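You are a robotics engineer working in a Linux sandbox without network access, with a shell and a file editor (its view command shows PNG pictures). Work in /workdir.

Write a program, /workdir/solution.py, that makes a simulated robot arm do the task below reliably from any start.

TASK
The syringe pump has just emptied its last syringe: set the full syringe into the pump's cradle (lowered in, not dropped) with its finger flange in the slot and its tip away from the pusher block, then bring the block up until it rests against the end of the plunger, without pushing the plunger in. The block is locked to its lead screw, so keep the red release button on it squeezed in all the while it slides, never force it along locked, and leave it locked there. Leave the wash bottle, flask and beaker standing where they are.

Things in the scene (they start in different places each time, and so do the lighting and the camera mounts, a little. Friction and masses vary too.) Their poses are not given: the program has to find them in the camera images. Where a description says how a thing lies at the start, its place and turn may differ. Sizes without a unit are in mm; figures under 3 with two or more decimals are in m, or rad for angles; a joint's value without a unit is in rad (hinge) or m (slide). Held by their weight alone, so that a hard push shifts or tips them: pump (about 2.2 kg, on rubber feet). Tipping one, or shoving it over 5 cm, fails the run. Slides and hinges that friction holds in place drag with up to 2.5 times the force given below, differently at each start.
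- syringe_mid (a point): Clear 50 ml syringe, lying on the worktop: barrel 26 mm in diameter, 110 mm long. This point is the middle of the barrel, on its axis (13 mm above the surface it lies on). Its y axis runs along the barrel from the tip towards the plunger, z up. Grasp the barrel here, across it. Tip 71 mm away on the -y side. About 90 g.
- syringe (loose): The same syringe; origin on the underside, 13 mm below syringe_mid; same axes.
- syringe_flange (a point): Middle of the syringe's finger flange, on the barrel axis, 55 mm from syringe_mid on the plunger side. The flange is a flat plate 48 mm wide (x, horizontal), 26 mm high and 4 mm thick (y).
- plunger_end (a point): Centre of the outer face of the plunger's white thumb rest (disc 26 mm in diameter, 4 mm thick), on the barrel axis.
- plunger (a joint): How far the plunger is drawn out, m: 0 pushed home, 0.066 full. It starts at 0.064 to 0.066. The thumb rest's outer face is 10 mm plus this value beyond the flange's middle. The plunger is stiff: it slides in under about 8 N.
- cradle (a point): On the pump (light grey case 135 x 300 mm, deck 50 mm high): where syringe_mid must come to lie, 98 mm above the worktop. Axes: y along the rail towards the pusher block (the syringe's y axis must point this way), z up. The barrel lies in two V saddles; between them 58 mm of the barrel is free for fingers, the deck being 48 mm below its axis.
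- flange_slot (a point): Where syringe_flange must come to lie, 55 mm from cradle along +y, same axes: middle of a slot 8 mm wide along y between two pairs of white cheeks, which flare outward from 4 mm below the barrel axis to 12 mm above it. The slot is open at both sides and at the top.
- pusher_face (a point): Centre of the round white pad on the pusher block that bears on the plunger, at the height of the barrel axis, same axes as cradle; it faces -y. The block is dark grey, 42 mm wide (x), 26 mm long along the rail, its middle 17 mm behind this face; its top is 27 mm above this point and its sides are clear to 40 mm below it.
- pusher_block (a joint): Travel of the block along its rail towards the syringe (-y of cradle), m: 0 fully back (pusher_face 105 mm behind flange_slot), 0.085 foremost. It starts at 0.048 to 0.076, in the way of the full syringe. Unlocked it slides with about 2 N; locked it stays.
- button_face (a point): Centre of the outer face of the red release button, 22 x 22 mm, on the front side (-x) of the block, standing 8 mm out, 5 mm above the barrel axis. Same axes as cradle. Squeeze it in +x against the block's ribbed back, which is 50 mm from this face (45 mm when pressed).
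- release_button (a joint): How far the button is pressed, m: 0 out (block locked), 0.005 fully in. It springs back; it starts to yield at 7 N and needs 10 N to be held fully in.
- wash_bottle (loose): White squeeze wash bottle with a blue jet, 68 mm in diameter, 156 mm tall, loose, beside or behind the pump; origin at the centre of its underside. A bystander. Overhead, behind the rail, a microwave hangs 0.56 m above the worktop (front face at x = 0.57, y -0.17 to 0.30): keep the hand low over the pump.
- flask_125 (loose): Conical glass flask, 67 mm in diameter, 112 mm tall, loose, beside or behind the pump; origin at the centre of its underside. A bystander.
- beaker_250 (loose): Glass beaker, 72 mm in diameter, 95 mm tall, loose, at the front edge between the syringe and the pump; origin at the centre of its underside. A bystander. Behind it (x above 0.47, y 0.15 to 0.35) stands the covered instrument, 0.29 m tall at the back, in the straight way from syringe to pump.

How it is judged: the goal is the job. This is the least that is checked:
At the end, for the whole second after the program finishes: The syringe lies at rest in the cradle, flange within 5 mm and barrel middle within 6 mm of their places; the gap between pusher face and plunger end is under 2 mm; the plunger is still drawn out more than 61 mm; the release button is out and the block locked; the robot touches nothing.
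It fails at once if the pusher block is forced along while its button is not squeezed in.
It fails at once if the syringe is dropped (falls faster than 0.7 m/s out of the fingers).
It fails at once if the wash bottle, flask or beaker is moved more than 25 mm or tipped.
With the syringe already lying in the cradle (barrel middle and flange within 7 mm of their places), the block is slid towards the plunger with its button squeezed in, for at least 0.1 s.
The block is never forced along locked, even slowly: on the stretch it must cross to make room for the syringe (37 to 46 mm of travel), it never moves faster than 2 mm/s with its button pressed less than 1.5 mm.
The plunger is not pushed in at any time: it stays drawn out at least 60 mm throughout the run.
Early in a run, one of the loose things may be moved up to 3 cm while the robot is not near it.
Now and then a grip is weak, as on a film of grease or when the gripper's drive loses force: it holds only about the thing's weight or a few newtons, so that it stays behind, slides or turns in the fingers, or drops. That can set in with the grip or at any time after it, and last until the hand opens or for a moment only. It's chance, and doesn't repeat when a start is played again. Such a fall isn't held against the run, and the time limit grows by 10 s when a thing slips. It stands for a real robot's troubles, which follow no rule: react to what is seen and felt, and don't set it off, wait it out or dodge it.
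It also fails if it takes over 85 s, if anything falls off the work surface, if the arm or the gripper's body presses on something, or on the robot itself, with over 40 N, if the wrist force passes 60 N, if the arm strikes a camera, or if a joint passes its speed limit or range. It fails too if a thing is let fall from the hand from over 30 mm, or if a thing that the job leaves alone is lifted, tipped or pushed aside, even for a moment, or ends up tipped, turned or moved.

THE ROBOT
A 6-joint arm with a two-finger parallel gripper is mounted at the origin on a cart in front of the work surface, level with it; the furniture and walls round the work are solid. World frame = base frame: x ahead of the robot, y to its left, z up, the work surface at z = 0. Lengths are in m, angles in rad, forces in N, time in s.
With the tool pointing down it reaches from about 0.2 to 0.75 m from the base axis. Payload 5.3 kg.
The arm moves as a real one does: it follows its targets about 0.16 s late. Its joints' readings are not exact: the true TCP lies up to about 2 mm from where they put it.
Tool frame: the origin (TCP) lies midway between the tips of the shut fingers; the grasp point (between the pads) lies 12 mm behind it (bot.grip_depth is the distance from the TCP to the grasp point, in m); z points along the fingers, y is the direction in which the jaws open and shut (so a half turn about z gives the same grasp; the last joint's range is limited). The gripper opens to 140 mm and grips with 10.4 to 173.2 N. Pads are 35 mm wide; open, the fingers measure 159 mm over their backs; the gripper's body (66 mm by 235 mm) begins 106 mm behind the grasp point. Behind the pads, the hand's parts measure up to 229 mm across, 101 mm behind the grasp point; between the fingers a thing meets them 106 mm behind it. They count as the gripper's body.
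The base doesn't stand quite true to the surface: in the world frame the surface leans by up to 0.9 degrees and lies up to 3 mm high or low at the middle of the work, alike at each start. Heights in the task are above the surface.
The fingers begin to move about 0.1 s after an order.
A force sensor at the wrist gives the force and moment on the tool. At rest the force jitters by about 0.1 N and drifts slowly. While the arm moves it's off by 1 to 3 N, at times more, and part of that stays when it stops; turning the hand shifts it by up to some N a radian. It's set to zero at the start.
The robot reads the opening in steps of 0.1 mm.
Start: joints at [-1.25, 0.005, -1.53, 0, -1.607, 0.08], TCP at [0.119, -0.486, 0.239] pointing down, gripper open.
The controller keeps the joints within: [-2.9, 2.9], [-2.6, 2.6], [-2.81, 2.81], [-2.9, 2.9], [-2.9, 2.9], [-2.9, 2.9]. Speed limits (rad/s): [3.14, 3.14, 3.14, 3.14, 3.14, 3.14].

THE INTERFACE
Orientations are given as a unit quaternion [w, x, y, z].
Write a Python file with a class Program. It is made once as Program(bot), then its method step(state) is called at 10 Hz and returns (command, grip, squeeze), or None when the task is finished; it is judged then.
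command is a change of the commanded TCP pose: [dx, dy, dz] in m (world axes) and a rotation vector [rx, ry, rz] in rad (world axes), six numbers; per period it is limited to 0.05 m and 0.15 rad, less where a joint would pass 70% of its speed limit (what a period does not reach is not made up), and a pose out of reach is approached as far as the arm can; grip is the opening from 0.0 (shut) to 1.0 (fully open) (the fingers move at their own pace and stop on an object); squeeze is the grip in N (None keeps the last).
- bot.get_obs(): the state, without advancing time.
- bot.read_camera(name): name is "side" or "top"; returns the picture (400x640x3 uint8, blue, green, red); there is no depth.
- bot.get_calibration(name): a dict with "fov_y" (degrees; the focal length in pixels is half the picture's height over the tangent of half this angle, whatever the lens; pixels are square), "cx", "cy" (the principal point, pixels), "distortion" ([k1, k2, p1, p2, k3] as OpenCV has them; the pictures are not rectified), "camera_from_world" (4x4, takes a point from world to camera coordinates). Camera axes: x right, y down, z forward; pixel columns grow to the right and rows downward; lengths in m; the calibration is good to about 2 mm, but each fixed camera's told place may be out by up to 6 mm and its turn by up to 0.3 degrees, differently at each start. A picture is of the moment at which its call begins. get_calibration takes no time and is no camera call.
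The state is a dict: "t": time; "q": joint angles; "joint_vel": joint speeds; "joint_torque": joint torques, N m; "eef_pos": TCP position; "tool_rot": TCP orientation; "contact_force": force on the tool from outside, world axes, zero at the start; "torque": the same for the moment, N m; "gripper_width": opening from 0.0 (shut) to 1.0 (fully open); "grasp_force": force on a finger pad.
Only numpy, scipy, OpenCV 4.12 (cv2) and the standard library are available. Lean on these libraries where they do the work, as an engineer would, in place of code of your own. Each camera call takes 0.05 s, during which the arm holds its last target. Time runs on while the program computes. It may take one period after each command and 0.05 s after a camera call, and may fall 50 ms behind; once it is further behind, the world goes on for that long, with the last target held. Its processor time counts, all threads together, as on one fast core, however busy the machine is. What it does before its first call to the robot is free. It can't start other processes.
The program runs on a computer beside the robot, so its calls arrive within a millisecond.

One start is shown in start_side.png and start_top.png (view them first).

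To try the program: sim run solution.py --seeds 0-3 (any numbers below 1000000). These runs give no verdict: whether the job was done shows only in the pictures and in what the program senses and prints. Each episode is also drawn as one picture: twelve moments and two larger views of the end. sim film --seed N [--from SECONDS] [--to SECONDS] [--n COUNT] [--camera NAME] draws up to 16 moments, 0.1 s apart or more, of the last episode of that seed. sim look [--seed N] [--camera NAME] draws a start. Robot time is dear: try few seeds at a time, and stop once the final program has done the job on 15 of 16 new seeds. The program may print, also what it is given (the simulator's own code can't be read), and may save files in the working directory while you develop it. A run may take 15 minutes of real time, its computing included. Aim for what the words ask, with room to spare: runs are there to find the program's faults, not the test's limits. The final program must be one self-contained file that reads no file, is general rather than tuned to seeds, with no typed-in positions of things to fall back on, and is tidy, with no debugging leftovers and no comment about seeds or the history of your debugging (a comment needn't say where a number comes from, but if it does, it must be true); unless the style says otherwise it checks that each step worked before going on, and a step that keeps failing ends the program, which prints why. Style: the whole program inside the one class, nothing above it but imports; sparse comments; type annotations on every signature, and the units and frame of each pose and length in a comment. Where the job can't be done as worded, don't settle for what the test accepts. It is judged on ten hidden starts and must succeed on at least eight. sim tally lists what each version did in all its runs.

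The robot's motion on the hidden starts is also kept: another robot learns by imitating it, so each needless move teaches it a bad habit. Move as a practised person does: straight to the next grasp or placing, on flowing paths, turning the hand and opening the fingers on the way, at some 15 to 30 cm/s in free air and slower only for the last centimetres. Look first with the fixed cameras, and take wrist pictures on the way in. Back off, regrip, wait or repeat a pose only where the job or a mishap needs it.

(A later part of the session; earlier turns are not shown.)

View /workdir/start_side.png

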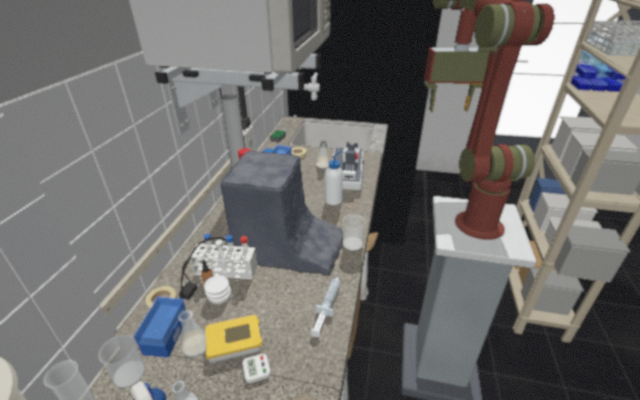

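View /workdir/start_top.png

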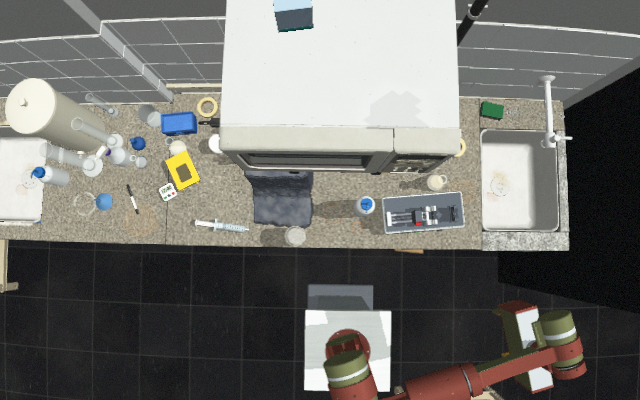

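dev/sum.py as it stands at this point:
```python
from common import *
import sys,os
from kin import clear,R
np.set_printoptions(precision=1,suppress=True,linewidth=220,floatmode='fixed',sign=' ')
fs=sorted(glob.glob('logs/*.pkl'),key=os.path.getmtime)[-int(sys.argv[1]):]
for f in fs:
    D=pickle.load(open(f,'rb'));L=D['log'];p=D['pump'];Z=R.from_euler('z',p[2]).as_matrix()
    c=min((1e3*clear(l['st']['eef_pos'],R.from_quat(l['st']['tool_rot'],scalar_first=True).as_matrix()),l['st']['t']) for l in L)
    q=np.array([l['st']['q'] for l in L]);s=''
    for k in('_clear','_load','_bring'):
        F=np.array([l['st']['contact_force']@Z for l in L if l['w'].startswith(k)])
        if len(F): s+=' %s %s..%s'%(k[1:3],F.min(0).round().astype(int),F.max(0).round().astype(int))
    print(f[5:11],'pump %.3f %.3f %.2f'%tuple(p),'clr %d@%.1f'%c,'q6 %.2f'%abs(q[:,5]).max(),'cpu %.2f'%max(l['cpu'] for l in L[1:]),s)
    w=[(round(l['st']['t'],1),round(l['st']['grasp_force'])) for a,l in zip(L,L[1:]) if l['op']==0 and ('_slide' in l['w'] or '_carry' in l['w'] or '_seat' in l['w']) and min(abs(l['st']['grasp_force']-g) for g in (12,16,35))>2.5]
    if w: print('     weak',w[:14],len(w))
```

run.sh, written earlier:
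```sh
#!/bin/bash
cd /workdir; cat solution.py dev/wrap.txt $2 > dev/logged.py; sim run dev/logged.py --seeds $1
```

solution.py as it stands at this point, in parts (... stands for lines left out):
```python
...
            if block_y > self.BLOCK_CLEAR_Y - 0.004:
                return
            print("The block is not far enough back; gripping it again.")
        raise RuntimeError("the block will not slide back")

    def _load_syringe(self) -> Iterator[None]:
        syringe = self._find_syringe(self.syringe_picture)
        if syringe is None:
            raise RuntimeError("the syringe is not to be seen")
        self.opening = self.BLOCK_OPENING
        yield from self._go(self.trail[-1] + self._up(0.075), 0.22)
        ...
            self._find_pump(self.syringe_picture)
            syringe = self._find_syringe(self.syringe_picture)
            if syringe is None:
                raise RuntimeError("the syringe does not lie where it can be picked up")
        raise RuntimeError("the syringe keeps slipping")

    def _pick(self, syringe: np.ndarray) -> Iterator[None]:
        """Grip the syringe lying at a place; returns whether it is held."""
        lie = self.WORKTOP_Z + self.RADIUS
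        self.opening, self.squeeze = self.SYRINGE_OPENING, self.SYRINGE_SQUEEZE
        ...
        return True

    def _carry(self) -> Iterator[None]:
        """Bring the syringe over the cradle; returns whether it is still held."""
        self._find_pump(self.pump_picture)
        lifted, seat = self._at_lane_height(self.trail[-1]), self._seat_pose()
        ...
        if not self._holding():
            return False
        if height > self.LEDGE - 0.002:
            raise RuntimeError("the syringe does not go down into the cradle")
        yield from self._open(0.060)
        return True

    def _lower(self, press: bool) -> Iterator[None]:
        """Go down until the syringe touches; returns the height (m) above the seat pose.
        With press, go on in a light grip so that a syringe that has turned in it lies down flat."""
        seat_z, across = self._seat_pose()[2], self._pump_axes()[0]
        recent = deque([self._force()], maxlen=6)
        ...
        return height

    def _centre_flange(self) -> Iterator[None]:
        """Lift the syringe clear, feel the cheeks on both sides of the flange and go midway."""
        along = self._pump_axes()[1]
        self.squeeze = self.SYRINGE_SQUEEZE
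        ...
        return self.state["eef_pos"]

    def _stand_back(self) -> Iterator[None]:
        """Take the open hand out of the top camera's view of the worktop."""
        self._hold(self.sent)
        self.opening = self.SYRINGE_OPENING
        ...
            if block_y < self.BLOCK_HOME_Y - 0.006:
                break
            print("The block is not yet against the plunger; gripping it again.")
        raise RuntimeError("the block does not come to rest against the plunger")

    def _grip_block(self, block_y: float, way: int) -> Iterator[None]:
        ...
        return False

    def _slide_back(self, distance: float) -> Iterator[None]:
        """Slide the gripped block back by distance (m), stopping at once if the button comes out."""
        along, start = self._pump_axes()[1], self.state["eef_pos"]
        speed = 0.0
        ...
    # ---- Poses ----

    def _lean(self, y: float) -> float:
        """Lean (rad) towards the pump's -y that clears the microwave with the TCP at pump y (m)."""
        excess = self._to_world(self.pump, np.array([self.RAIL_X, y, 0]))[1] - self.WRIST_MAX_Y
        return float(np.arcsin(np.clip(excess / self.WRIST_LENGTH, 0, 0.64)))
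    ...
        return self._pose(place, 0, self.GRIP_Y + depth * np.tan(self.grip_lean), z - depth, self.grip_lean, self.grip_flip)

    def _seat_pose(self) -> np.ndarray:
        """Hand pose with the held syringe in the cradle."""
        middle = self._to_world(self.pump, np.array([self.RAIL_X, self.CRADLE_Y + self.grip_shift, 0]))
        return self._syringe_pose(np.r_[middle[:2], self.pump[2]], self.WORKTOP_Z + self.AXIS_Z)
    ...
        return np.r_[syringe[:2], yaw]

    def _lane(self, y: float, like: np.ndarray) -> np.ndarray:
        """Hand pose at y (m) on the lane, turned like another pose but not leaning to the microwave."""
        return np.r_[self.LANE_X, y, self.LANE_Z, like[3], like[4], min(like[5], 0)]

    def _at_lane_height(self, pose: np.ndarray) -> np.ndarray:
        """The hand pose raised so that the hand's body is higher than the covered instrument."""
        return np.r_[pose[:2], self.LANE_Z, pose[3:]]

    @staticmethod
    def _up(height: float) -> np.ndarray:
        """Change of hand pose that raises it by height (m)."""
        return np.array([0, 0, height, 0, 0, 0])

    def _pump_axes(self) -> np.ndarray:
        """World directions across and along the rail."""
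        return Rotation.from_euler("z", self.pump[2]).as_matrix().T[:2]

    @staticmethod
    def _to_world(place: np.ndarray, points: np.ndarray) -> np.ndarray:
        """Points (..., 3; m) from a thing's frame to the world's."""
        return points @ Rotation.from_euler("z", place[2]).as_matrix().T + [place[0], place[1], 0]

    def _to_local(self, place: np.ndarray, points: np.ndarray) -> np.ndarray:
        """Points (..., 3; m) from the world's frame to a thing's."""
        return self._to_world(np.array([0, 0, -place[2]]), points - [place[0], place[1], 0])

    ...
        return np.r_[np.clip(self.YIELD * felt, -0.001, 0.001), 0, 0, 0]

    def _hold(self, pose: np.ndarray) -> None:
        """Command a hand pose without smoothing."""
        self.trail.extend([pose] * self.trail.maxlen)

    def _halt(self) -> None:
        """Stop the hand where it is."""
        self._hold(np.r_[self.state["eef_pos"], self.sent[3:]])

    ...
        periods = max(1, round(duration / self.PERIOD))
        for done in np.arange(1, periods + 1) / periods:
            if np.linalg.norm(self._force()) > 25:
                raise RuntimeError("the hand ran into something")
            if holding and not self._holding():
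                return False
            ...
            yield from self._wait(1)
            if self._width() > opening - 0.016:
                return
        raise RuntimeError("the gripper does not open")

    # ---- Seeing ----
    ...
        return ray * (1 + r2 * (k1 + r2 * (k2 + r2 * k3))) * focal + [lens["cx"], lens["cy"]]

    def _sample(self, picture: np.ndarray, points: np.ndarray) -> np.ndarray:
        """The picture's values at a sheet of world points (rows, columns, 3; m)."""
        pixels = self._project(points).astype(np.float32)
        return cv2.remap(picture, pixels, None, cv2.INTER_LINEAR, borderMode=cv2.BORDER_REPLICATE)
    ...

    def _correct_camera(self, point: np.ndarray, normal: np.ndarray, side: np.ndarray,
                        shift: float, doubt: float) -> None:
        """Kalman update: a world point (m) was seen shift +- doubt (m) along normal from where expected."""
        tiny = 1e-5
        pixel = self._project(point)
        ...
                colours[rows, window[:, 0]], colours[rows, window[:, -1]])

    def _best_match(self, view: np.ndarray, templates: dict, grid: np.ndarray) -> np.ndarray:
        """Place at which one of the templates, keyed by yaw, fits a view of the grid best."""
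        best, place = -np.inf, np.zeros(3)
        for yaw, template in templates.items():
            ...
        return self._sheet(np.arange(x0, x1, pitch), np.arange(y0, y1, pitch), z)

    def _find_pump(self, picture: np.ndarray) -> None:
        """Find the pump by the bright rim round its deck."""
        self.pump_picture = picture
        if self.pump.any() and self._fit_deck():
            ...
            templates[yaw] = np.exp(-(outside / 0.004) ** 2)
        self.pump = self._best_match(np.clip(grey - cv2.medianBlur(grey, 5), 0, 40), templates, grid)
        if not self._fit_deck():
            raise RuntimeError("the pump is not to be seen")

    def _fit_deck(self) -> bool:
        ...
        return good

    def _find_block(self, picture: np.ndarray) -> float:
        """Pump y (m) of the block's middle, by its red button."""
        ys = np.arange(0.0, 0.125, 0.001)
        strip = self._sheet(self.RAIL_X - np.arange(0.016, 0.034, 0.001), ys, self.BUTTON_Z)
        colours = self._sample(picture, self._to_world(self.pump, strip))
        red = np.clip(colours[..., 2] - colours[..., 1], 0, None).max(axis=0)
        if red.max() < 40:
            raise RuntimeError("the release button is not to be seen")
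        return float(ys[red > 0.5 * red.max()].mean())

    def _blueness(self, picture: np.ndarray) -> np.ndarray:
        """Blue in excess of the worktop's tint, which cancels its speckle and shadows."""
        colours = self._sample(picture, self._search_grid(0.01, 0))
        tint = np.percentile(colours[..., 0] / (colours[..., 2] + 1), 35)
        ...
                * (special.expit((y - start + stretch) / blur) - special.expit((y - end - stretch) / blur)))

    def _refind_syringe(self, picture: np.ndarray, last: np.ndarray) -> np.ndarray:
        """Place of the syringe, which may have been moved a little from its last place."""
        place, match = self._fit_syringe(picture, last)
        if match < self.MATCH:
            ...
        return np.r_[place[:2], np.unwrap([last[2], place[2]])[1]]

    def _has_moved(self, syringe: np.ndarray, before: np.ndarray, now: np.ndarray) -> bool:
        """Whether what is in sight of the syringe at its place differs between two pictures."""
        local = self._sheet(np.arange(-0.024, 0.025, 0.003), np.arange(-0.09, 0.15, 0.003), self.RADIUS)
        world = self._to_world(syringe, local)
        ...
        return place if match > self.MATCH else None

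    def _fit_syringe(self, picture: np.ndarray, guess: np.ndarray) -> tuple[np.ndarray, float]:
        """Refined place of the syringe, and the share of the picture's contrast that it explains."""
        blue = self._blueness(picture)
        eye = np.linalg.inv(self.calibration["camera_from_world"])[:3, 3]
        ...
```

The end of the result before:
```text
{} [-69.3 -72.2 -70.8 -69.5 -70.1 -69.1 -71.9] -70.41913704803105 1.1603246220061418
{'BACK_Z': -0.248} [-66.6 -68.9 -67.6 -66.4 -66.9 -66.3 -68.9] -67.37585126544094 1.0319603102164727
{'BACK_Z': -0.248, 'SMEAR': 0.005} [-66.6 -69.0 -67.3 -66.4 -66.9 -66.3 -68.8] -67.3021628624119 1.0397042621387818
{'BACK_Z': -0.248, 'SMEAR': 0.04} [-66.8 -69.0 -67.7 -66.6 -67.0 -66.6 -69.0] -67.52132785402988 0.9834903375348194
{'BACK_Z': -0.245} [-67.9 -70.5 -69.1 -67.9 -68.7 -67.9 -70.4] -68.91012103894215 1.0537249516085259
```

```bash
cd /workdir; cat > solution.py <<'E'
from collections import deque
from collections.abc import Generator
from typing import Any

import cv2
import numpy as np
from scipy import ndimage, optimize, special
from scipy.spatial.transform import Rotation


class Program:
    """Draws the pusher block back, lays the syringe in the cradle and brings the block up.

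    Lengths are in m, angles in rad, forces in N, in the world frame unless said otherwise.
    A place is [x, y, yaw] of a thing. A hand pose is [x, y, z, yaw, tilt_x, tilt_y] of the TCP:
    pointing down with the jaws along x, turned by yaw, then tilted by that rotation vector.
    Methods that move are generators, yielding once per period.
    """

    # Pump frame (m): origin on the worktop under the middle of the deck, axes as the cradle's.
    DECK_Z = 0.050
    DECK_HALF = (0.061, 0.143)
    RAIL_X = -0.015
    AXIS_Z = 0.098
    CRADLE_Y = -0.0676
    BUTTON_Z = 0.103
    BLOCK_CLEAR_Y = 0.089  # middle of the block, leaving room for the syringe
    BLOCK_HOME_Y = 0.075  # middle of the block, resting on the plunger
    # Heights (m) of the hand above its seat pose: syringe in the saddles, flange on a cheek's ledge.
    SEATED, LEDGE = 0.0035, 0.0132
    # Syringe frame (m), origin at syringe_mid. Parts seen from above: half width, from y, to y.
    SYRINGE_PARTS = ((0.013, -0.055, 0.055), (0.024, 0.053, 0.057), (0.009, 0.057, 0.126),
                     (0.013, 0.126, 0.130), (0.004, -0.071, -0.055))
    RADIUS = 0.013
    PLUNGER_END = 0.130
    GRIP_Y = 0.004  # a little towards the heavier plunger end
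    # Tool frame (m).
    BACK_HALF, BACK_Z = (0.0317, 0.1105), -0.248  # white back of the hand
    WRIST_LENGTH = 0.43
    PAD_HALF, FINGER_THICKNESS = 0.0175, 0.0095
    STROKE = 0.140
    BLOCK_OPENING, SYRINGE_OPENING = 0.076, 0.038
    # World frame (m).
    WORKTOP_Z = 0.001
    SEARCH = (0.37, 0.72, -0.58, 0.74)  # x and y range of the worktop within reach
    INSTRUMENT = (0.47, 0.15, 0.35)  # front x, y range
    LANE_X, LANE_Z = 0.445, 0.225  # in front of the microwave, above the bystanders
    LANE_END_Y = 0.28
    WRIST_MAX_Y = -0.340  # keeps the wrist motor beside the microwave

    PERIOD = 0.1  # s
    LAG = 0.16  # s, of the arm behind its target
    SMEAR = 0.02  # s, allowed for motion blur
    FAST = 0.28  # m/s
    TURN_RATE = 1.2  # rad/s
    YIELD = (0.00004, 0.00004, 0.00007)  # m per N and period
    BUTTON_SQUEEZE, SYRINGE_SQUEEZE, LIGHT_SQUEEZE = 16.0, 35.0, 12.0  # N
    MATCH = 0.7  # share of the contrast that a fitted syringe must explain
    TRIES = 4

    def __init__(self, bot: Any) -> None:
        self.bot = bot
        self.state: dict = {}
        self.sent = np.zeros(6)  # hand pose last commanded
        self.trail: deque = deque(maxlen=4)  # hand poses whose mean is commanded
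        self.opening = self.STROKE  # m
        self.squeeze = self.BUTTON_SQUEEZE  # N
        self.zero = np.zeros(3)  # wrist force (N) before the present contact
        self.drags: deque = deque([5.0], maxlen=9)  # latest forces (N) that slid the block
        self.calibration: dict = {}
        self.camera_error = np.zeros(6)  # top camera's frame: rotation vector (rad), shift (m)
        self.camera_cov = np.diag([0.003] * 3 + [0.0035] * 3) ** 2
        self.pump_picture = self.syringe_picture = self.backdrop = np.zeros(0)
        self.pump = np.zeros(3)  # place
        self.block_y = 0.0  # m, pump frame
        self.picked_from = np.zeros(3)  # place of the syringe
        self.grip_flip = self.grip_lean = 0.0  # rad, of the hand against the syringe
        self.grip_shift = 0.0  # m, of the hand along the syringe's y, beyond GRIP_Y
        self.script = self._job()

    def step(self, state: dict) -> tuple[list[float], float, float] | None:
        self.state = state
        try:
            next(self.script)
        except StopIteration:
            return None
        except RuntimeError as reason:
            print(f"Stopped at {state['t']:.1f} s: {reason}.")
            return None
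        pose = np.mean(self.trail, axis=0)
        turn = self._rotation(pose) * self._rotation(self.sent).inv()
        command = [*(pose[:3] - self.sent[:3]), *turn.as_rotvec()]
        self.sent = pose
        return command, self.opening / self.STROKE, self.squeeze

    def _job(self) -> Generator[None, None, None]:
        self.calibration = {name: self.bot.get_calibration(name) for name in ("top", "side")}
        jaws = self._tool_rotation().apply([0, -1, 0])
        self.sent = np.r_[self.state["eef_pos"], np.arctan2(jaws[1], jaws[0]), 0, 0]
        self._hold(self.sent)
        self.backdrop = self.bot.read_camera("side")
        yield from self._clear_block()
        yield from self._load_syringe()
        yield from self._bring_block_up()
        self._say("the syringe is loaded and the block is locked against the plunger")

    def _say(self, news: str) -> None:
        print(f"{self.state['t']:.1f} s: {news}.")

    # ---- The block ----

    def _clear_block(self) -> Generator[None, None, None]:
        self.opening = self.BLOCK_OPENING
        self._find_pump(self._look())
        self.block_y = self._find_block(self.pump_picture)
        yield from self._go(self._block_pose(-0.009, 0.07), self.FAST, short=0.2)
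        self._find_pump(self._look())
        self.block_y = self._find_block(self.pump_picture)
        for _ in range(self.TRIES):
            if (yield from self._grip_block(1)):
                yield from self._slide_back(self.BLOCK_CLEAR_Y - self.block_y)
            yield from self._open(self.BLOCK_OPENING)
            self.syringe_picture = self._look()
            self.block_y = self._find_block(self.syringe_picture)
            if self.block_y > self.BLOCK_CLEAR_Y - 0.004:
                return
            self._say("the block is not far enough back")
        raise RuntimeError("the block will not slide back")

    def _bring_block_up(self) -> Generator[None, None, None]:
        yield from self._go(self.trail[-1] + self._up(0.06), 0.18)
        self.opening = self.BLOCK_OPENING
        for _ in range(self.TRIES):
            touched = False
            if (yield from self._grip_block(-1)):
                touched = yield from self._slide_up(self.block_y - self.BLOCK_HOME_Y)
            yield from self._open(self.BLOCK_OPENING)
            self.block_y = self._find_block(self._look())
            print("home", touched, self.block_y)
            if self.block_y < self.BLOCK_HOME_Y - 0.006:
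                raise RuntimeError("the block has met no plunger")
            if touched and self.block_y < self.BLOCK_HOME_Y + 0.005:
                yield from self._go(self.trail[-1] + self._up(0.06), 0.15)
                yield from self._wait(4)
                return
            self._say("the block is not yet against the plunger")
        raise RuntimeError("the block does not come to rest against the plunger")

    def _grip_block(self, way: int) -> Generator[None, None, bool]:
        """Squeeze the release button; returns whether it is in.

        The hand arrives moving the way (+1, -1 along the rail) that it will slide. That takes up
        the joints' friction, which would otherwise strain the block against its rail.
        """
        if self.trail[-1][2] > 0.125:
            yield from self._go(self._block_pose(-way * 0.009, 0.07), self.FAST)
            yield from self._go(self._block_pose(-way * 0.009, 0.03), 0.15)
            self._look()
            self._fit_deck()
        yield from self._go(self._block_pose(-way * 0.009, 0), 0.12)
        yield from self._go(self._block_pose(way * 0.003, 0), 0.03)
        self.opening, self.squeeze = 0.058, self.BUTTON_SQUEEZE
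        yield from self._wait(4)
        self.zero = self._force()
        for opening in (0.052, 0.050, 0.048, 0.046, 0.044, 0.040, 0.0, 0.0, 0.0, 0.0, 0.0, 0.0):
            self.opening = opening
            yield from self._follow_rail(0)
            if opening == 0 and self._button_in():
                return True
        return False

    def _slide_back(self, distance: float) -> Generator[None, None, None]:
        """Slide the gripped block back by distance (m), stopping at once if the button comes out."""
        along, start = self._pump_axes()[1], self.state["eef_pos"]
        speed = 0.0
        for _ in range(40):
            gone = (self.state["eef_pos"] - start) @ along
            drag = (self.zero - self._force()) @ along
            if gone > distance - 0.001 or drag > 12 or not self._button_in():
                break
            if gone > 0.002:
                self.drags.append(drag)
            speed = np.clip(2.2 * (distance - gone), 0.012, min(speed + 0.02, 0.06))
            yield from self._follow_rail(speed)
        self._halt()

    def _slide_up(self, distance: float) -> Generator[None, None, bool]:
        """Slide the gripped block to the plunger, about distance (m) away; returns whether it was felt."""
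        along, start = self._pump_axes()[1], self.state["eef_pos"]
        felt = 0
        for _ in range(80):
            gone = (start - self.state["eef_pos"]) @ along
            drag = (self._force() - self.zero) @ along
            felt = felt + 1 if drag > np.median(self.drags) + 2 else 0
            if felt > 1 or gone > distance + 0.008 or not self._button_in():
                break
            if felt:
                self._halt()
                yield
                continue
            if gone > 0.001:
                self.drags.append(drag)
            yield from self._follow_rail(-np.clip(1.5 * (distance - 0.004 - gone), 0.0035, 0.015))
        self._halt()
        return felt > 1 and self._button_in()

    def _follow_rail(self, speed: float) -> Generator[None, None, None]:
        """Move for a period at speed (m/s) along the rail, giving way to forces across it."""
        along = self._pump_axes()[1]
        force = self._force() - self.zero
        yield from self._nudge(along * speed * self.PERIOD + self._give(force - along * (force @ along)))

    def _button_in(self) -> bool:
        return 0.0435 < self._width() < 0.0458 and self.state["grasp_force"] > 11

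    # ---- The syringe ----

    def _load_syringe(self) -> Generator[None, None, None]:
        syringe = self._find_syringe(self.syringe_picture)
        if syringe is None:
            raise RuntimeError("the syringe is not to be seen")
        yield from self._go(self.trail[-1] + self._up(0.075), 0.22)
        yield from self._go(self._lane(self.trail[-1][1] + 0.01, self.trail[-1]), self.FAST)
        syringe = self._choose_grip(syringe)
        self.opening = self.SYRINGE_OPENING
        yield from self._go(self._lane(self.LANE_END_Y, self._syringe_pose(syringe, 0)), self.FAST, short=0.12)
        syringe = self._refind_syringe(self._look(), syringe)
        yield from self._go(self._lane(self.LANE_END_Y, self._syringe_pose(syringe, 0)), self.FAST)
        for _ in range(self.TRIES):
            if (yield from self._pick(syringe)) and (yield from self._carry()) and (yield from self._seat()):
                return
            self._say("the syringe is not in the hand; looking for it")
            yield from self._stand_back()
            self.syringe_picture = self._look()
            self._find_pump(self.syringe_picture)
            syringe = self._find_syringe(self.syringe_picture)
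            if syringe is None or (syringe[0] > self.LANE_X + 0.05 and syringe[1] < self.INSTRUMENT[2]):
                raise RuntimeError("the syringe does not lie where it can be picked up")
            syringe = self._choose_grip(syringe)
        raise RuntimeError("the syringe keeps slipping")

    def _pick(self, syringe: np.ndarray) -> Generator[None, None, bool]:
        """Grip the syringe lying at a place; returns whether it is held."""
        lie = self.WORKTOP_Z + self.RADIUS
        self.squeeze = self.SYRINGE_SQUEEZE
        yield from self._go(self._at_lane_height(self._syringe_pose(syringe, lie)), self.FAST)
        yield from self._go(self._syringe_pose(syringe, lie + 0.09), self.FAST)
        self.pump_picture = self._look()
        if self._has_moved(syringe, self.syringe_picture, self.pump_picture):
            return False
        syringe = self._fit_syringe(self.syringe_picture, syringe)[0]
        aside = self._finger_room(syringe)
        grip = self._syringe_pose(syringe, lie, aside)
        yield from self._go(grip + self._up(0.02), 0.08 if aside else 0.18)
        yield from self._go(grip, 0.06)
        yield from self._wait(4)
        self.opening = 0.0
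        yield from self._wait(3)
        if not self._holding():
            return False
        self._look()
        self.backdrop = np.maximum(self.backdrop, self.bot.read_camera("side"))
        self.picked_from = self._fit_syringe(self.syringe_picture, syringe)[0]
        self.grip_shift = (self._to_local(self.picked_from, self.state["eef_pos"])[1]
                           - self._to_local(syringe, grip[:3])[1])
        return True

    def _carry(self) -> Generator[None, None, bool]:
        """Bring the syringe over the cradle; returns whether it is still held."""
        self._find_pump(self.pump_picture)
        lifted, seat = self._at_lane_height(self.trail[-1]), self._seat_pose()
        if not (yield from self._go(lifted, self.FAST, holding=True)):
            return False
        joining = self._lane(min(lifted[1], self.LANE_END_Y), 0.75 * lifted + 0.25 * seat)
        for via in (joining, self._lane(seat[1] + 0.03, seat)):
            if not (yield from self._go(via, self.FAST, holding=True)):
                return False
            if self._droop() > 0.5:
                self._say("the syringe has swung down in the fingers; laying it back")
                yield from self._lay_back()
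                return False
        return (yield from self._go(seat + self._up(0.065), 0.2, holding=True))

    def _seat(self) -> Generator[None, None, bool]:
        """Lower the syringe into the cradle and let go; returns whether it is there."""
        yield from self._go(self._seat_pose() + self._up(0.044), 0.07)
        self._look()
        self._fit_deck()
        yield from self._go(self._seat_pose() + self._up(0.032), 0.06)
        height = yield from self._lower(press=False)
        on_cheek = self.LEDGE - 0.0015 < height < self.LEDGE + 0.006
        if self._holding() and height > self.SEATED and not on_cheek:
            self._say("the syringe touches early; easing it down flat")
            height = yield from self._lower(press=True)
        if not self._holding() or height < -self.SEATED:
            self._say("the syringe has slipped over the cradle; gripping it again")
            if not (yield from self._regrip()):
                return False
            height = self.LEDGE
        if height > self.SEATED:
            self._say("the flange may not be in its slot; feeling for it")
            yield from self._centre_flange()
            height = yield from self._lower(press=True)
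        if height > self.LEDGE - 0.002:
            raise RuntimeError("the syringe does not go down into the cradle")
        yield from self._open(0.060)
        return True

    def _lower(self, press: bool) -> Generator[None, None, float]:
        """Go down until the syringe touches; returns the height (m) above the seat pose.
        With press, go on in a light grip so that a syringe that has turned in it lies down flat."""
        seat_z, across = self._seat_pose()[2], self._pump_axes()[0]
        recent = deque([self._force()], maxlen=6)
        if press:
            self.squeeze = self.LIGHT_SQUEEZE
        for _ in range(100):
            height = self.state["eef_pos"][2] - seat_z
            if not press:
                self.zero = np.median(recent, axis=0)
                recent.append(self._force())
            force = self._force() - self.zero
            limit = 10 if press and height > self.SEATED else 2.2 if height < 0.03 else 3.5
            if force[2] > limit or np.linalg.norm(force) > limit + 4 or height < -0.004 or not self._holding():
                break
            speed = np.clip(3 * (self.sent[2] - seat_z - 0.014), 0.014 if height > 0.007 else 0.009,
                            0.02 if press else 0.06)
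            sideways = force * [1, 1, 0] if press else across * (force @ across)
            yield from self._nudge(self._give(sideways) - [0, 0, speed * self.PERIOD])
        print("seat", height, force)
        self._halt()
        return height

    def _centre_flange(self) -> Generator[None, None, None]:
        """Lift the syringe clear, feel the cheeks on both sides of the flange and go midway."""
        along = self._pump_axes()[1]
        self.squeeze = self.SYRINGE_SQUEEZE
        yield from self._feel(np.array([0, 0, 1.0]), 0.002, 0.015, 15)
        yield from self._wait(4)
        self.zero = self._force()
        first = yield from self._feel(along, 0.010, 0.006, 1.8)
        second = yield from self._feel(-along, 0.014, 0.006, 1.8)
        print("walls", self._to_local(self.pump, first), self._to_local(self.pump, second))
        yield from self._nudge(along * ((first - second) @ along) / 2)
        yield from self._wait(7)

    def _regrip(self) -> Generator[None, None, bool]:
        """Take a new grip on a syringe lying in or on the cradle; returns whether there is one."""
        yield from self._open(0.055)
        yield from self._wait(3)
        self.zero = self._force()
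        drop = self.state["eef_pos"][2] - self._seat_pose()[2] - 0.002
        yield from self._feel(np.array([0, 0, -1.0]), drop, 0.02, 4)
        self.opening, self.squeeze = 0.0, self.LIGHT_SQUEEZE
        yield from self._wait(5)
        return self._holding()

    def _lay_back(self) -> Generator[None, None, None]:
        """Lay a hanging syringe on the worktop, swinging it down about the end that touches first."""
        lying = self._syringe_pose(self.picked_from, self.WORKTOP_Z + self.RADIUS)
        tipward = self._to_world(np.r_[0, 0, self.picked_from[2]], np.array([0, -1.0, 0]))
        length = self.PLUNGER_END - self.GRIP_Y
        above = self._at_lane_height(lying) - np.r_[0.05 * tipward, 0, 0, 0]
        if self.trail[-1][1] < 0:
            wide = np.array([-0.05, 0, 0.035, 0, 0, 0])  # round the bystanders
            yield from self._go(self._lane(self.trail[-1][1], self.trail[-1]) + wide, 0.2)
            yield from self._go(self._lane(self.LANE_END_Y, self.trail[-1]) + wide, self.FAST)
        yield from self._go(above, 0.2)
        yield from self._go(np.r_[above[:2], lying[2] + length + 0.015, above[3:]], 0.15)
        yield from self._wait(5)
        self.zero = self._force()
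        touch = yield from self._feel(np.array([0, 0, -1.0]), length, 0.018, 1.3)
        if self._holding():
            self.squeeze = self.LIGHT_SQUEEZE
            droop = np.arcsin(np.clip((touch[2] - lying[2] - 0.003) / length, 0, 0.99))
            pivot = np.r_[touch[:2], lying[2] + 0.008] - length * np.cos(droop) * tipward
            for angle in np.linspace(droop, 0, 9)[1:]:
                point = pivot + length * (np.cos(angle) * tipward + [0, 0, np.sin(angle)])
                yield from self._go(np.r_[point, lying[3:]], 0.06)
            yield from self._wait(4)

    def _stand_back(self) -> Generator[None, None, None]:
        """Take the open hand out of the top camera's view of the worktop."""
        self._hold(self.sent)
        self.opening = self.SYRINGE_OPENING
        yield from self._wait(2)
        here = self.trail[-1]
        yield from self._go(self._at_lane_height(here), self.FAST)
        yield from self._go(self._lane(here[1], here), self.FAST)
        yield from self._go(np.r_[0.28, 0.6 * here[1], self.LANE_Z, here[3], 0, 0], self.FAST)
        yield from self._wait(5)

    def _holding(self) -> bool:
        return 0.020 < self._width() < 0.030

    # ---- Poses ----

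    def _lean(self, y: float) -> float:
        """Lean (rad) towards the pump's -y that clears the microwave with the TCP at pump y (m)."""
        excess = self._to_world(self.pump, np.array([self.RAIL_X, y, 0]))[1] - self.WRIST_MAX_Y
        return float(np.arcsin(np.clip(excess / self.WRIST_LENGTH, 0, 0.66)))

    def _pose(self, place: np.ndarray, point: list[float], lean: float, flip: float) -> np.ndarray:
        """Hand pose at a point (m, the thing's frame), leaning (rad) to its -y, turned by flip (rad)."""
        yaw = place[2]
        return np.r_[self._to_world(place, np.array(point)), yaw + flip, lean * np.cos(yaw), lean * np.sin(yaw)]

    def _block_pose(self, along: float, height: float) -> np.ndarray:
        """Hand pose along (m, pump y) from and height (m) above the grip on the block."""
        lean = max(self._lean(self.BLOCK_CLEAR_Y), 0.33)  # also keeps the button in the camera's view
        flip = np.pi * round((self.sent[3] - self.pump[2]) / np.pi)
        y = self.block_y + along + self.bot.grip_depth * np.sin(lean)
        z = self.WORKTOP_Z + self.BUTTON_Z + height - self.bot.grip_depth * np.cos(lean)
        return self._pose(self.pump, [self.RAIL_X - 0.002, y, z], lean, flip)

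    def _syringe_pose(self, place: np.ndarray, z: float, aside: float = 0.0) -> np.ndarray:
        """Hand pose gripping a syringe at a place with its axis at z (m), aside (m) along its x.
        The pads end 4 mm above its underside."""
        depth = self.RADIUS - 0.004 - self.PAD_HALF * np.sin(self.grip_lean)
        point = [aside, self.GRIP_Y + depth * np.tan(self.grip_lean), z - depth]
        return self._pose(place, point, self.grip_lean, self.grip_flip)

    def _seat_pose(self) -> np.ndarray:
        """Hand pose with the held syringe in the cradle."""
        middle = self._to_world(self.pump, np.array([self.RAIL_X, self.CRADLE_Y + self.grip_shift, 0]))
        return self._syringe_pose(np.r_[middle[:2], self.pump[2]], self.WORKTOP_Z + self.AXIS_Z)

    def _choose_grip(self, syringe: np.ndarray) -> np.ndarray:
        """Choose the grip that turns the hand least within the last joint's range;
        returns the syringe's place with its yaw unwound to suit."""
        middle = np.arctan2(syringe[1], syringe[0]) + np.pi / 2 + 0.06  # hand yaw at mid range
        options = [(abs(yaw + flip - self.sent[3]) + abs(yaw - self.pump[2]), yaw, flip)
                   for yaw in syringe[2] + 2 * np.pi * np.arange(-1, 2) for flip in (0, np.pi)
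                   if abs(yaw + flip - middle) < 2.7]
        _, yaw, self.grip_flip = min(options)
        self.grip_lean = self._lean(self.CRADLE_Y)
        return np.r_[syringe[:2], yaw]

    def _finger_room(self, syringe: np.ndarray) -> float:
        """Shift (m) along the syringe's x that keeps the open fingers off the covered instrument."""
        front, near, far = self.INSTRUMENT
        half = self.SYRINGE_OPENING / 2 + self.FINGER_THICKNESS
        corners = self._sheet(np.array([-half, half]), self.GRIP_Y + np.array([-1, 0, 1]) * self.PAD_HALF, 0)

        def crowding(aside: float) -> float:
            x, y, _ = self._to_world(syringe, corners + [aside, 0, 0]).T
            return max(np.min([x - front, y - near, far - y], axis=0).max() + 0.005, 0) + 0.01 * abs(aside)

        return min(0.0015 * np.arange(-3, 4), key=crowding)

    def _lane(self, y: float, like: np.ndarray) -> np.ndarray:
        """Hand pose at y (m) on the lane, turned like another pose but not leaning to the microwave."""
        return np.r_[self.LANE_X, y, self.LANE_Z, like[3], like[4], min(like[5], 0)]

    def _at_lane_height(self, pose: np.ndarray) -> np.ndarray:
        """The hand pose raised so that the hand's body is higher than the covered instrument."""
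        return np.r_[pose[:2], self.LANE_Z, pose[3:]]

    @staticmethod
    def _up(height: float) -> np.ndarray:
        """Change of hand pose that raises it by height (m)."""
        return np.array([0, 0, height, 0, 0, 0])

    def _pump_axes(self) -> np.ndarray:
        """World directions across and along the rail."""
        return Rotation.from_euler("z", self.pump[2]).as_matrix().T[:2]

    @staticmethod
    def _to_world(place: np.ndarray, points: np.ndarray) -> np.ndarray:
        """Points (..., 3; m) from a thing's frame to the world's."""
        return points @ Rotation.from_euler("z", place[2]).as_matrix().T + [place[0], place[1], 0]

    def _to_local(self, place: np.ndarray, points: np.ndarray) -> np.ndarray:
        """Points (..., 3; m) from the world's frame to a thing's."""
        return self._to_world(np.array([0, 0, -place[2]]), points - [place[0], place[1], 0])

    @staticmethod
    def _rotation(pose: np.ndarray) -> Rotation:
        """Tool orientation of a hand pose."""
        turn = Rotation.from_euler("xz", [np.pi, pose[3] - np.pi / 2])
        return Rotation.from_rotvec([pose[4], pose[5], 0]) * turn

    # ---- Moving and feeling ----

    def _tool_rotation(self) -> Rotation:
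        return Rotation.from_quat(self.state["tool_rot"], scalar_first=True)

    def _force(self) -> np.ndarray:
        return np.array(self.state["contact_force"])

    def _width(self) -> float:
        """Opening of the fingers (m)."""
        return self.state["gripper_width"] * self.STROKE

    def _give(self, force: np.ndarray) -> np.ndarray:
        """Move (m) that gives way to a force (N)."""
        return np.clip((force - np.clip(force, -1, 1)) * self.YIELD, -0.001, 0.001)

    def _hold(self, pose: np.ndarray) -> None:
        """Command a hand pose without smoothing."""
        self.trail.extend([pose] * self.trail.maxlen)

    def _halt(self) -> None:
        """Stop the hand where it is."""
        self._hold(np.r_[self.state["eef_pos"], self.sent[3:]])

    def _nudge(self, move: np.ndarray) -> Generator[None, None, None]:
        """Shift the target by move (m) in one period."""
        self._hold(self.trail[-1] + np.r_[move, 0, 0, 0])
        yield

    def _go(self, goal: np.ndarray, speed: float, short: float = 0.0,
            holding: bool = False) -> Generator[None, None, bool]:
        """Head for a hand pose at speed (m/s), until short (m) from it; the next move blends in.
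        Returns False if the syringe should be held and is not."""
        start = self.trail[-1]
        change = goal - start
        length = np.linalg.norm(change[:3])
        duration = max(length / speed, np.linalg.norm(change[3:]) / self.TURN_RATE)
        periods = max(1, int(np.ceil(duration / self.PERIOD - 0.2)))
        for done in np.arange(1, periods + 1) / periods:
            if np.linalg.norm(self._force()) > 30:
                raise RuntimeError("the hand ran into something")
            if holding and not self._holding():
                return False
            self.trail.append(start + change * done)
            yield
            if (1 - done) * length < short:
                break
        return True

    def _feel(self, way: np.ndarray, reach: float, speed: float,
              limit: float) -> Generator[None, None, np.ndarray]:
        """Move in a direction at speed (m/s) for reach (m) or until opposed by limit (N);
        returns where the TCP is (m)."""
        start = self.state["eef_pos"]
        for _ in range(90):
            if (self.state["eef_pos"] - start) @ way > reach or (self.zero - self._force()) @ way > limit:
                break
            yield from self._nudge(way * speed * self.PERIOD)
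        self._halt()
        return self.state["eef_pos"]

    def _wait(self, periods: int) -> Generator[None, None, None]:
        for _ in range(periods):
            self.trail.append(self.trail[-1])
            yield

    def _open(self, opening: float) -> Generator[None, None, None]:
        """Open the fingers to opening (m) and wait until they are clear."""
        self.opening = opening
        for _ in range(15):
            yield from self._wait(1)
            if self._width() > opening - 0.016:
                return
        raise RuntimeError("the gripper does not open")

    # ---- Cameras ----

    def _project(self, points: np.ndarray, camera: str = "top", error: np.ndarray | None = None) -> np.ndarray:
        """Pixels of world points (..., 3; m)."""
        if error is None:
            error = self.camera_error if camera == "top" else np.zeros(6)
        lens = self.calibration[camera]
        matrix = np.asarray(lens["camera_from_world"])
        seen = points @ matrix[:3, :3].T + matrix[:3, 3]
        seen = seen @ Rotation.from_rotvec(error[:3]).as_matrix().T + error[3:]
        x, y = seen[..., 0] / seen[..., 2], seen[..., 1] / seen[..., 2]
        k1, k2, p1, p2, k3 = lens["distortion"]
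        r2 = x * x + y * y
        scale = 1 + r2 * (k1 + r2 * (k2 + r2 * k3)) + 2 * (p1 * y + p2 * x)
        focal = 200 / np.tan(np.radians(lens["fov_y"]) / 2)
        return np.stack([x * scale + p2 * r2, y * scale + p1 * r2], axis=-1) * focal + [lens["cx"], lens["cy"]]

    def _sample(self, picture: np.ndarray, points: np.ndarray, camera: str = "top") -> np.ndarray:
        """The picture's values at a sheet of world points (rows, columns, 3; m)."""
        pixels = self._project(points, camera).astype(np.float32)
        return cv2.remap(picture, pixels, None, cv2.INTER_LINEAR, borderMode=cv2.BORDER_REPLICATE)

    @staticmethod
    def _sheet(xs: np.ndarray, ys: np.ndarray, z: float) -> np.ndarray:
        """Level grid of points (m)."""
        return np.stack(np.broadcast_arrays(xs[:, None], ys[None, :], z), axis=-1)

    def _look(self) -> np.ndarray:
        """Take a top picture and correct the camera's pose by where it shows the back of the hand.
        A fourth channel marks what the robot covers."""
        self.state = self.bot.get_obs()
        picture = self.bot.read_camera("top").astype(np.float32)
        self.camera_cov[3:5, 3:5] += np.eye(2) * 0.0004 ** 2
        axes = self._tool_rotation().as_matrix().T
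        centre = self.state["eef_pos"] + self.BACK_Z * axes[2]
        velocity = (self.sent[:3] - self.state["eef_pos"]) / self.LAG
        spans = (np.r_[-0.105:-0.04:0.003, 0.042:0.106:0.003], np.r_[-0.024:0.025:0.003])
        for normal, side, half, span in zip(axes, axes[1::-1], self.BACK_HALF, spans):
            shifts = np.zeros(0)
            for sign in (1, -1):
                edge = centre + sign * half * normal + span[:, None] * side
                shift, inner, outer = self._edges(picture, edge, sign * normal, 0.022)
                white = np.abs(inner[:, 2] - inner[:, 0]) < 0.14 * inner[:, 0]
                shifts = np.r_[shifts, sign * shift[white & (inner[:, 0] - outer[:, 0] > 35)]]
            agree = np.abs(shifts[:, None] - shifts) < 0.0008
            if len(shifts) and agree.sum(axis=1).max() >= 12:
                shift = shifts[agree[agree.sum(axis=1).argmax()]].mean()
                doubt = np.hypot(0.0006, self.SMEAR * (velocity @ normal))
                self._correct_camera(centre, normal, side, shift, doubt)
        return np.dstack([picture, self._covered(axes)])

    def _correct_camera(self, point: np.ndarray, normal: np.ndarray, side: np.ndarray,
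                        shift: float, doubt: float) -> None:
        """Kalman update: a world point (m) was seen shift +- doubt (m) along normal from where expected."""
        tiny = 1e-5
        pixel = self._project(point)
        by_move = self._project(point + tiny * np.array([normal, side])) - pixel
        by_error = [self._project(point, error=self.camera_error + e) - pixel for e in tiny * np.eye(6)]
        slope = np.linalg.solve(by_move.T, np.transpose(by_error))[0]
        variance = slope @ self.camera_cov @ slope + doubt ** 2
        if shift ** 2 < 12 * variance:
            gain = self.camera_cov @ slope / variance
            self.camera_error = self.camera_error + gain * shift
            self.camera_cov = self.camera_cov - np.outer(gain, gain) * variance

    def _covered(self, axes: np.ndarray) -> np.ndarray:
        """Mask of the top pixels covered by the hand, the wrist, the forearm and the fingers."""
        tcp = self.state["eef_pos"]
        wrist = tcp - self.WRIST_LENGTH * axes[2]
        bearing = self.state["q"][0]
        ahead = np.array([np.cos(bearing), np.sin(bearing), 0])
        left = np.cross(ahead, axes[2])
        cube = np.indices((2, 2, 2)).reshape(3, -1).T * 2 - 1
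        link = cube @ np.array([ahead, left, axes[2]]) * 0.05
        solids = (tcp + (cube * [0.037, 0.122, 0.066] - [0, 0, 0.183]) @ axes,
                  np.r_[tcp - 0.2 * axes[2] + 0.8 * link, wrist + link],
                  np.r_[wrist + link, wrist + 0.1 * left + link],
                  np.r_[wrist + link, wrist - 0.4 * ahead + [0, 0, 0.1] + link] + 0.04 * left,
                  *(tcp + (cube * [0.02, 0.01, 0.06] + [0, sign * (self._width() / 2 + 0.006), -0.06]) @ axes
                    for sign in (1, -1)))
        mask = np.zeros((400, 640), np.float32)
        for corners in solids:
            cv2.fillConvexPoly(mask, cv2.convexHull(self._project(corners).round().astype(np.int32)), 1)
        return mask

    def _edges(self, picture: np.ndarray, points: np.ndarray, normal: np.ndarray,
               reach: float) -> tuple[np.ndarray, np.ndarray, np.ndarray]:
        """From each world point (m), the distance (m, within reach) along normal to the steepest
        fall in blue, and the colours before and after it."""
        offsets = np.arange(-reach, reach, 0.0005)
        colours = self._sample(picture, points[:, None] + offsets[:, None] * normal)
        fall = -ndimage.gaussian_filter1d(colours[..., 0], 2, axis=1, order=1)
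        window = fall[:, 8:-8].argmax(axis=1)[:, None] + np.arange(17)
        rows = np.arange(len(points))
        fall = fall[rows[:, None], window]
        weight = np.clip(fall - 0.4 * fall[:, 8:9], 1e-6, None)
        return (np.average(offsets[window], weights=weight, axis=1),
                colours[rows, window[:, 0]], colours[rows, window[:, -1]])

    # ---- Finding things ----

    def _search_grid(self, pitch: float, z: float) -> np.ndarray:
        """World points (m) over the worktop, pitch (m) apart at height z (m)."""
        x0, x1, y0, y1 = self.SEARCH
        return self._sheet(np.arange(x0, x1, pitch), np.arange(y0, y1, pitch), z)

    @staticmethod
    def _best_match(view: np.ndarray, templates: dict, grid: np.ndarray) -> np.ndarray:
        """Place at which one of the templates, keyed by yaw, fits a view of the grid best."""
        best, place = -np.inf, np.zeros(3)
        for yaw, template in templates.items():
            scores = cv2.filter2D(view, -1, template.astype(np.float32), borderType=cv2.BORDER_CONSTANT)
            _, score, _, (column, row) = cv2.minMaxLoc(scores)
            if score > best:
                best, place = score, np.r_[grid[row, column, :2], yaw]
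        return place

    def _find_pump(self, picture: np.ndarray) -> None:
        """Find the pump by the bright rim round its deck."""
        self.pump_picture = picture
        if self.pump.any() and self._fit_deck():
            return
        grid = self._search_grid(0.004, self.DECK_Z)
        grey = self._sample(picture, grid)[..., :3].mean(axis=2)
        span = np.arange(-44, 45) * 0.004
        templates = {}
        for yaw in np.radians(np.arange(-30, 31, 2.5)):
            local = self._to_local(np.array([0, 0, yaw]), self._sheet(span, span, 0))
            outside = (np.abs(local[..., :2]) - self.DECK_HALF).max(axis=2) - 0.004
            templates[yaw] = np.exp(-(outside / 0.004) ** 2)
        self.pump = self._best_match(np.clip(grey - cv2.medianBlur(grey, 5), 0, 40), templates, grid)
        if not self._fit_deck():
            raise RuntimeError("the pump is not to be seen")

    def _fit_deck(self) -> bool:
        """Refine the pump's place on the edges of its deck, in the last clear picture of it."""
        place, dark = self.pump, -self.pump_picture
        for _ in range(2):
            rows, shifts = [], []
            for nx, ny in ((1, 0), (-1, 0), (0, 1), (0, -1)):
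                half, length = self.DECK_HALF if nx else self.DECK_HALF[::-1]
                span = np.arange(0.008 - length, length - 0.007, 0.004)
                edge = [nx * half, ny * half, self.WORKTOP_Z + self.DECK_Z] + span[:, None] * [-ny, nx, 0]
                normal = self._to_world(np.array([0, 0, place[2]]), np.array([nx, ny, 0]))
                shifts.extend(self._edges(dark, self._to_world(place, edge), normal, 0.011)[0])
                rows.extend([nx, ny, -s, abs(nx), abs(ny)] for s in span)
            fit = optimize.least_squares(lambda p, a, b: a @ p - b, np.zeros(5), loss="cauchy", f_scale=0.001,
                                         args=(np.array(rows), np.array(shifts)))
            place = np.r_[self._to_world(place, np.r_[fit.x[:2], 0])[:2], place[2] + fit.x[2]]
        good = np.mean(np.abs(fit.fun) < 0.002) > 0.65 and np.abs(fit.x[3:]).max() < 0.005
        if good:
            self.pump = place
        return bool(good)

    def _find_block(self, picture: np.ndarray) -> float:
        """Pump y (m) of the block's middle, by its red button."""
        ys = np.arange(0.0, 0.125, 0.0005)
        strip = self._sheet(self.RAIL_X - np.arange(0.016, 0.034, 0.001), ys, self.BUTTON_Z)
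        colours = self._sample(picture, self._to_world(self.pump, strip))
        red = (colours[..., 2] - 1.3 * colours[..., 1]).max(axis=0)
        if red.max() < 25:
            raise RuntimeError("the release button is not to be seen")
        runs = ndimage.label(red > 0.4 * red.max())[0]
        return float(ys[runs == runs[ndimage.uniform_filter1d(red, 30).argmax()]].mean())

    def _blueness(self, picture: np.ndarray) -> np.ndarray:
        """Blue in excess of the worktop's tint, which cancels its speckle and shadows."""
        colours = self._sample(picture, self._search_grid(0.01, 0))
        tint = np.percentile(colours[..., 0] / (colours[..., 2] + 1), 35)
        return (picture[..., 0] - tint * picture[..., 2]).astype(np.float32)

    def _syringe_cover(self, local: np.ndarray, blur: float, stretch: float) -> np.ndarray:
        """How much the syringe covers points (m, its own frame), its edges softened by blur (m)
        and its parts lengthened by stretch (m) for parallax."""
        half, start, end = np.transpose(self.SYRINGE_PARTS)
        x, y = np.abs(local[..., :1]), local[..., 1:2]
        along = special.expit((y - start + stretch) / blur) - special.expit((y - end - stretch) / blur)
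        return (special.expit((half - x) / blur) * along).max(axis=-1)

    def _find_syringe(self, picture: np.ndarray) -> np.ndarray | None:
        """Place of the syringe on the worktop."""
        grid = self._search_grid(0.005, self.RADIUS)
        span = np.arange(-24, 25) * 0.005
        templates = {}
        for yaw in np.radians(np.arange(-90, 90, 6)):
            local = np.abs(self._to_local(np.array([0, 0, yaw]), self._sheet(span, span, 0)))
            inside = (local[..., 0] < 0.009) & (local[..., 1] < 0.097)
            around = (np.abs(local[..., 0] - 0.025) < 0.008) & (local[..., 1] < 0.097)
            templates[yaw] = inside / inside.sum() - 1.5 * around / around.sum()
        view = np.clip(self._sample(self._blueness(picture), grid), 0, 40)
        centre = self._best_match(view * (1 - self._sample(picture, grid)[..., 3]), templates, grid)
        guesses = [np.r_[self._to_world(centre, np.array([0, y, 0]))[:2], centre[2] + turn]
                   for y, turn in ((-0.033, 0), (0.033, np.pi))]
        place, match = max((self._fit_syringe(picture, guess) for guess in guesses), key=lambda fit: fit[1])
        return place if match > self.MATCH else None

    def _refind_syringe(self, picture: np.ndarray, last: np.ndarray) -> np.ndarray:
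        """Place of the syringe, which may have been moved a little from its last place."""
        place, match = self._fit_syringe(picture, last)
        if match < 0.85:
            place = self._find_syringe(picture)
        if place is None:
            return last
        self.syringe_picture = picture
        return np.r_[place[:2], np.unwrap([last[2], place[2]])[1]]

    def _fit_syringe(self, picture: np.ndarray, guess: np.ndarray) -> tuple[np.ndarray, float]:
        """Refined place of the syringe, and the share of the picture's contrast that it explains."""
        blue = self._blueness(picture)
        eye = np.linalg.inv(self.calibration["top"]["camera_from_world"])[:3, 3]
        stretch = 0.7 * self.RADIUS * abs(self._to_local(guess, eye)[1]) / eye[2]
        local = self._sheet(np.arange(-0.03, 0.031, 0.003), np.arange(-0.081, 0.145, 0.003),
                            self.WORKTOP_Z + self.RADIUS)

        def misfit(shift: np.ndarray, points: np.ndarray, seen: np.ndarray, blur: float) -> np.ndarray:
            moved = self._to_local(shift, points)
            cover = self._syringe_cover(moved, blur, stretch)
            plunger = cover * special.expit((moved[:, 1] - 0.058) / blur)
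            basis = np.c_[cover, plunger, np.ones(len(cover))]
            return basis @ np.linalg.lstsq(basis, seen)[0] - seen

        place = guess
        for blur in (0.003, 0.0013):
            world = self._to_world(place, local)
            visible = self._sample(picture, world)[..., 3] == 0
            if visible.mean() < 0.6:
                return guess, 0.0
            seen = self._sample(blue, world)[visible]
            fit = optimize.least_squares(misfit, np.zeros(3), x_scale=[0.01, 0.01, 0.1], loss="soft_l1",
                                         f_scale=8, ftol=1e-3, max_nfev=8, args=(local[visible], seen, blur))
            place = np.r_[self._to_world(place, np.r_[fit.x[:2], 0])[:2], place[2] + fit.x[2]]
        return place, float(1 - np.var(fit.fun) / np.var(seen))

    def _has_moved(self, syringe: np.ndarray, before: np.ndarray, now: np.ndarray) -> bool:
        """Whether what is in sight of the syringe at its place differs between two pictures."""
        local = self._sheet(np.arange(-0.024, 0.025, 0.003), np.arange(-0.09, 0.15, 0.003), self.RADIUS)
        world = self._to_world(syringe, local)
        visible = self._sample(now, world)[..., 3] == 0
        if self._syringe_cover(local[visible], 0.001, 0).sum() < 40:
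            return False
        seen = [self._sample(self._blueness(picture), world)[visible] for picture in (before, now)]
        return bool(np.corrcoef(seen)[0, 1] < 0.75)

    def _droop(self) -> float:
        """How far (rad) the plunger of the held syringe clearly hangs, by what is new and white
        in the side picture."""
        self.state = self.bot.get_obs()
        gain = self.bot.read_camera("side")[..., 0].astype(np.float32) - self.backdrop[..., 0]
        grip = self._syringe_pose(np.zeros(3), 0)
        syringe = self._tool_rotation() * self._rotation(grip).inv()
        rod = self._sheet(np.arange(-0.008, 0.009, 0.004), np.arange(0.05, 0.125, 0.005), 0).reshape(-1, 3)
        angles = np.radians(np.arange(-5, 91, 5))
        turns = (syringe * Rotation.from_euler("x", -angles)).as_matrix()
        points = self.state["eef_pos"] - [0, 0, grip[2]] + rod @ turns.transpose(0, 2, 1)
        seen = np.clip(self._sample(gain, points, "side"), 0, 60).reshape(len(angles), 5, -1)
        scores = seen.mean(axis=2).max(axis=1)
        print("droop", scores.round())
        return float(angles[scores.argmax()]) if scores.max() > scores[angles < 0.2].max() + 15 else 0.0
E
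sed -i "s/s.calibration\['camera_from_world'\]/s.calibration['top']['camera_from_world']/; s/len(s.log) % 40/len(s.log) % 10/" dev/wrap.txt
cat > dev/inj1.txt <<'E'

_B2 = Program
class Program(_B2):
    n = 0
    def step(s, st):
        r = super().step(st)
        if r and '_carry' in s._where() and st['eef_pos'][2] > 0.12 and s.n < 3:
            s.n += 1
            return r[0], 0.0259 / 0.14, r[2]
        return r
E
dev/run.sh 23-24| grep -v -e drawn -e printed; dev/run.sh 32-33 dev/inj1.txt | grep -v -e drawn -e printed;  cd dev; python3 sum.py 4
```

```text
seed 23: ran (10.12 s, 0.06 s of it while the program computed)
  peaks (forces smoothed over 0.04 s; joint_speed as a share of its limit): {'wrist_N': 61.14, 'joint_speed': 0.27}
    tag 056219
    Stopped at 10.1 s: the hand ran into something.
seed 24: ran (25.76 s, 0.06 s of it while the program computed)
  peaks (forces smoothed over 0.04 s; joint_speed as a share of its limit): {'wrist_N': 9.51, 'joint_speed': 0.26}
    tag 109562
    droop [60. 59. 56. 52. 48. 42. 28. 17. 11.  8.  7.  7.  7.  6.  6.  6.  6.  6.
      5.  5.]
    droop [60. 51. 41. 34. 27. 22. 18. 15. 12. 10.  9.  8.  7.  7.  7.  7.  8.  9.
     10. 12.]
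    seat 0.0007926548234717112 [-3.66306075 -0.70706707  5.35722403]
    home True 0.07625000000000001
    24.5 s: the syringe is loaded and the block is locked against the plunger.
2 run
seed 32: ran (26.31 s, 0.11 s of it while the program computed)
  peaks (forces smoothed over 0.04 s; joint_speed as a share of its limit): {'wrist_N': 10.75, 'joint_speed': 0.24}
    tag 093916
    droop [49. 58. 59. 59. 59. 58. 56. 45. 32. 23. 17. 14. 11. 11. 11. 11. 13. 14.
     13. 13.]
    droop [26. 35. 42. 45. 45. 41. 37. 33. 31. 30. 30. 29. 28. 26. 25. 25. 24. 24.
     25. 26.]
    seat 0.02021366097447129 [-0.40178872 -0.1497934   5.10238094]
    16.5 s: the syringe touches early; easing it down flat.
    seat 0.0029599984218122155 [-3.8758682   0.46174847  4.84133857]
    home True 0.07600000000000001
    25.0 s: the syringe is loaded and the block is locked against the plunger.
seed 33: ran (25.85 s, 0.05 s of it while the program computed)
  peaks (forces smoothed over 0.04 s; joint_speed as a share of its limit): {'wrist_N': 13.32, 'joint_speed': 0.26}
    tag 109316
    droop [ 7. 20. 46. 51. 50. 48. 48. 48. 40. 29. 22. 15. 10.  7.  5.  5.  6.  8.
     10. 11.]
    droop [28. 26. 31. 36. 39. 41. 39. 37. 35. 36. 38. 38. 39. 40. 40. 39. 38. 37.
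     36. 37.]
    seat 0.008088338121373384 [-1.95420015 -0.27210721  2.59066982]
    16.9 s: the syringe touches early; easing it down flat.
    seat 0.003175457777633048 [-2.89844488 -3.83092136  5.70201347]
    home True 0.07500000000000001
    24.6 s: the syringe is loaded and the block is locked against the plunger.
2 run
056219 pump 0.538 -0.351 -0.02 clr 31@6.8 q6 2.47 cpu 0.09  cl [-7 -4 -4]..[ 7  1  2] lo [-3 -2 -2]..[ 2  3  2]
109562 pump 0.540 -0.177 0.08 clr 23@15.7 q6 2.23 cpu 0.09  cl [-8 -3 -5]..[ 6  2  2] lo [-4 -2 -5]..[ 2  2  6] br [-7 -2 -9]..[ 6  6  6]
109316 pump 0.472 -0.249 0.01 clr 26@14.8 q6 2.23 cpu 0.09  cl [-9 -5 -7]..[ 3  2  4] lo [-4 -2 -3]..[ 1  2  5] br [-10  -2 -14]..[ 4  6  6]
     weak [(12.2, 1), (12.3, 1)] 2
093916 pump 0.506 -0.354 0.04 clr 25@14.8 q6 2.28 cpu 0.09  cl [-10  -5  -6]..[ 5  1  5] lo [-5 -3 -4]..[ 2  3  5] br [-11  -1 -10]..[ 4  7  6]
     weak [(12.3, 1), (12.4, 1)] 2
```

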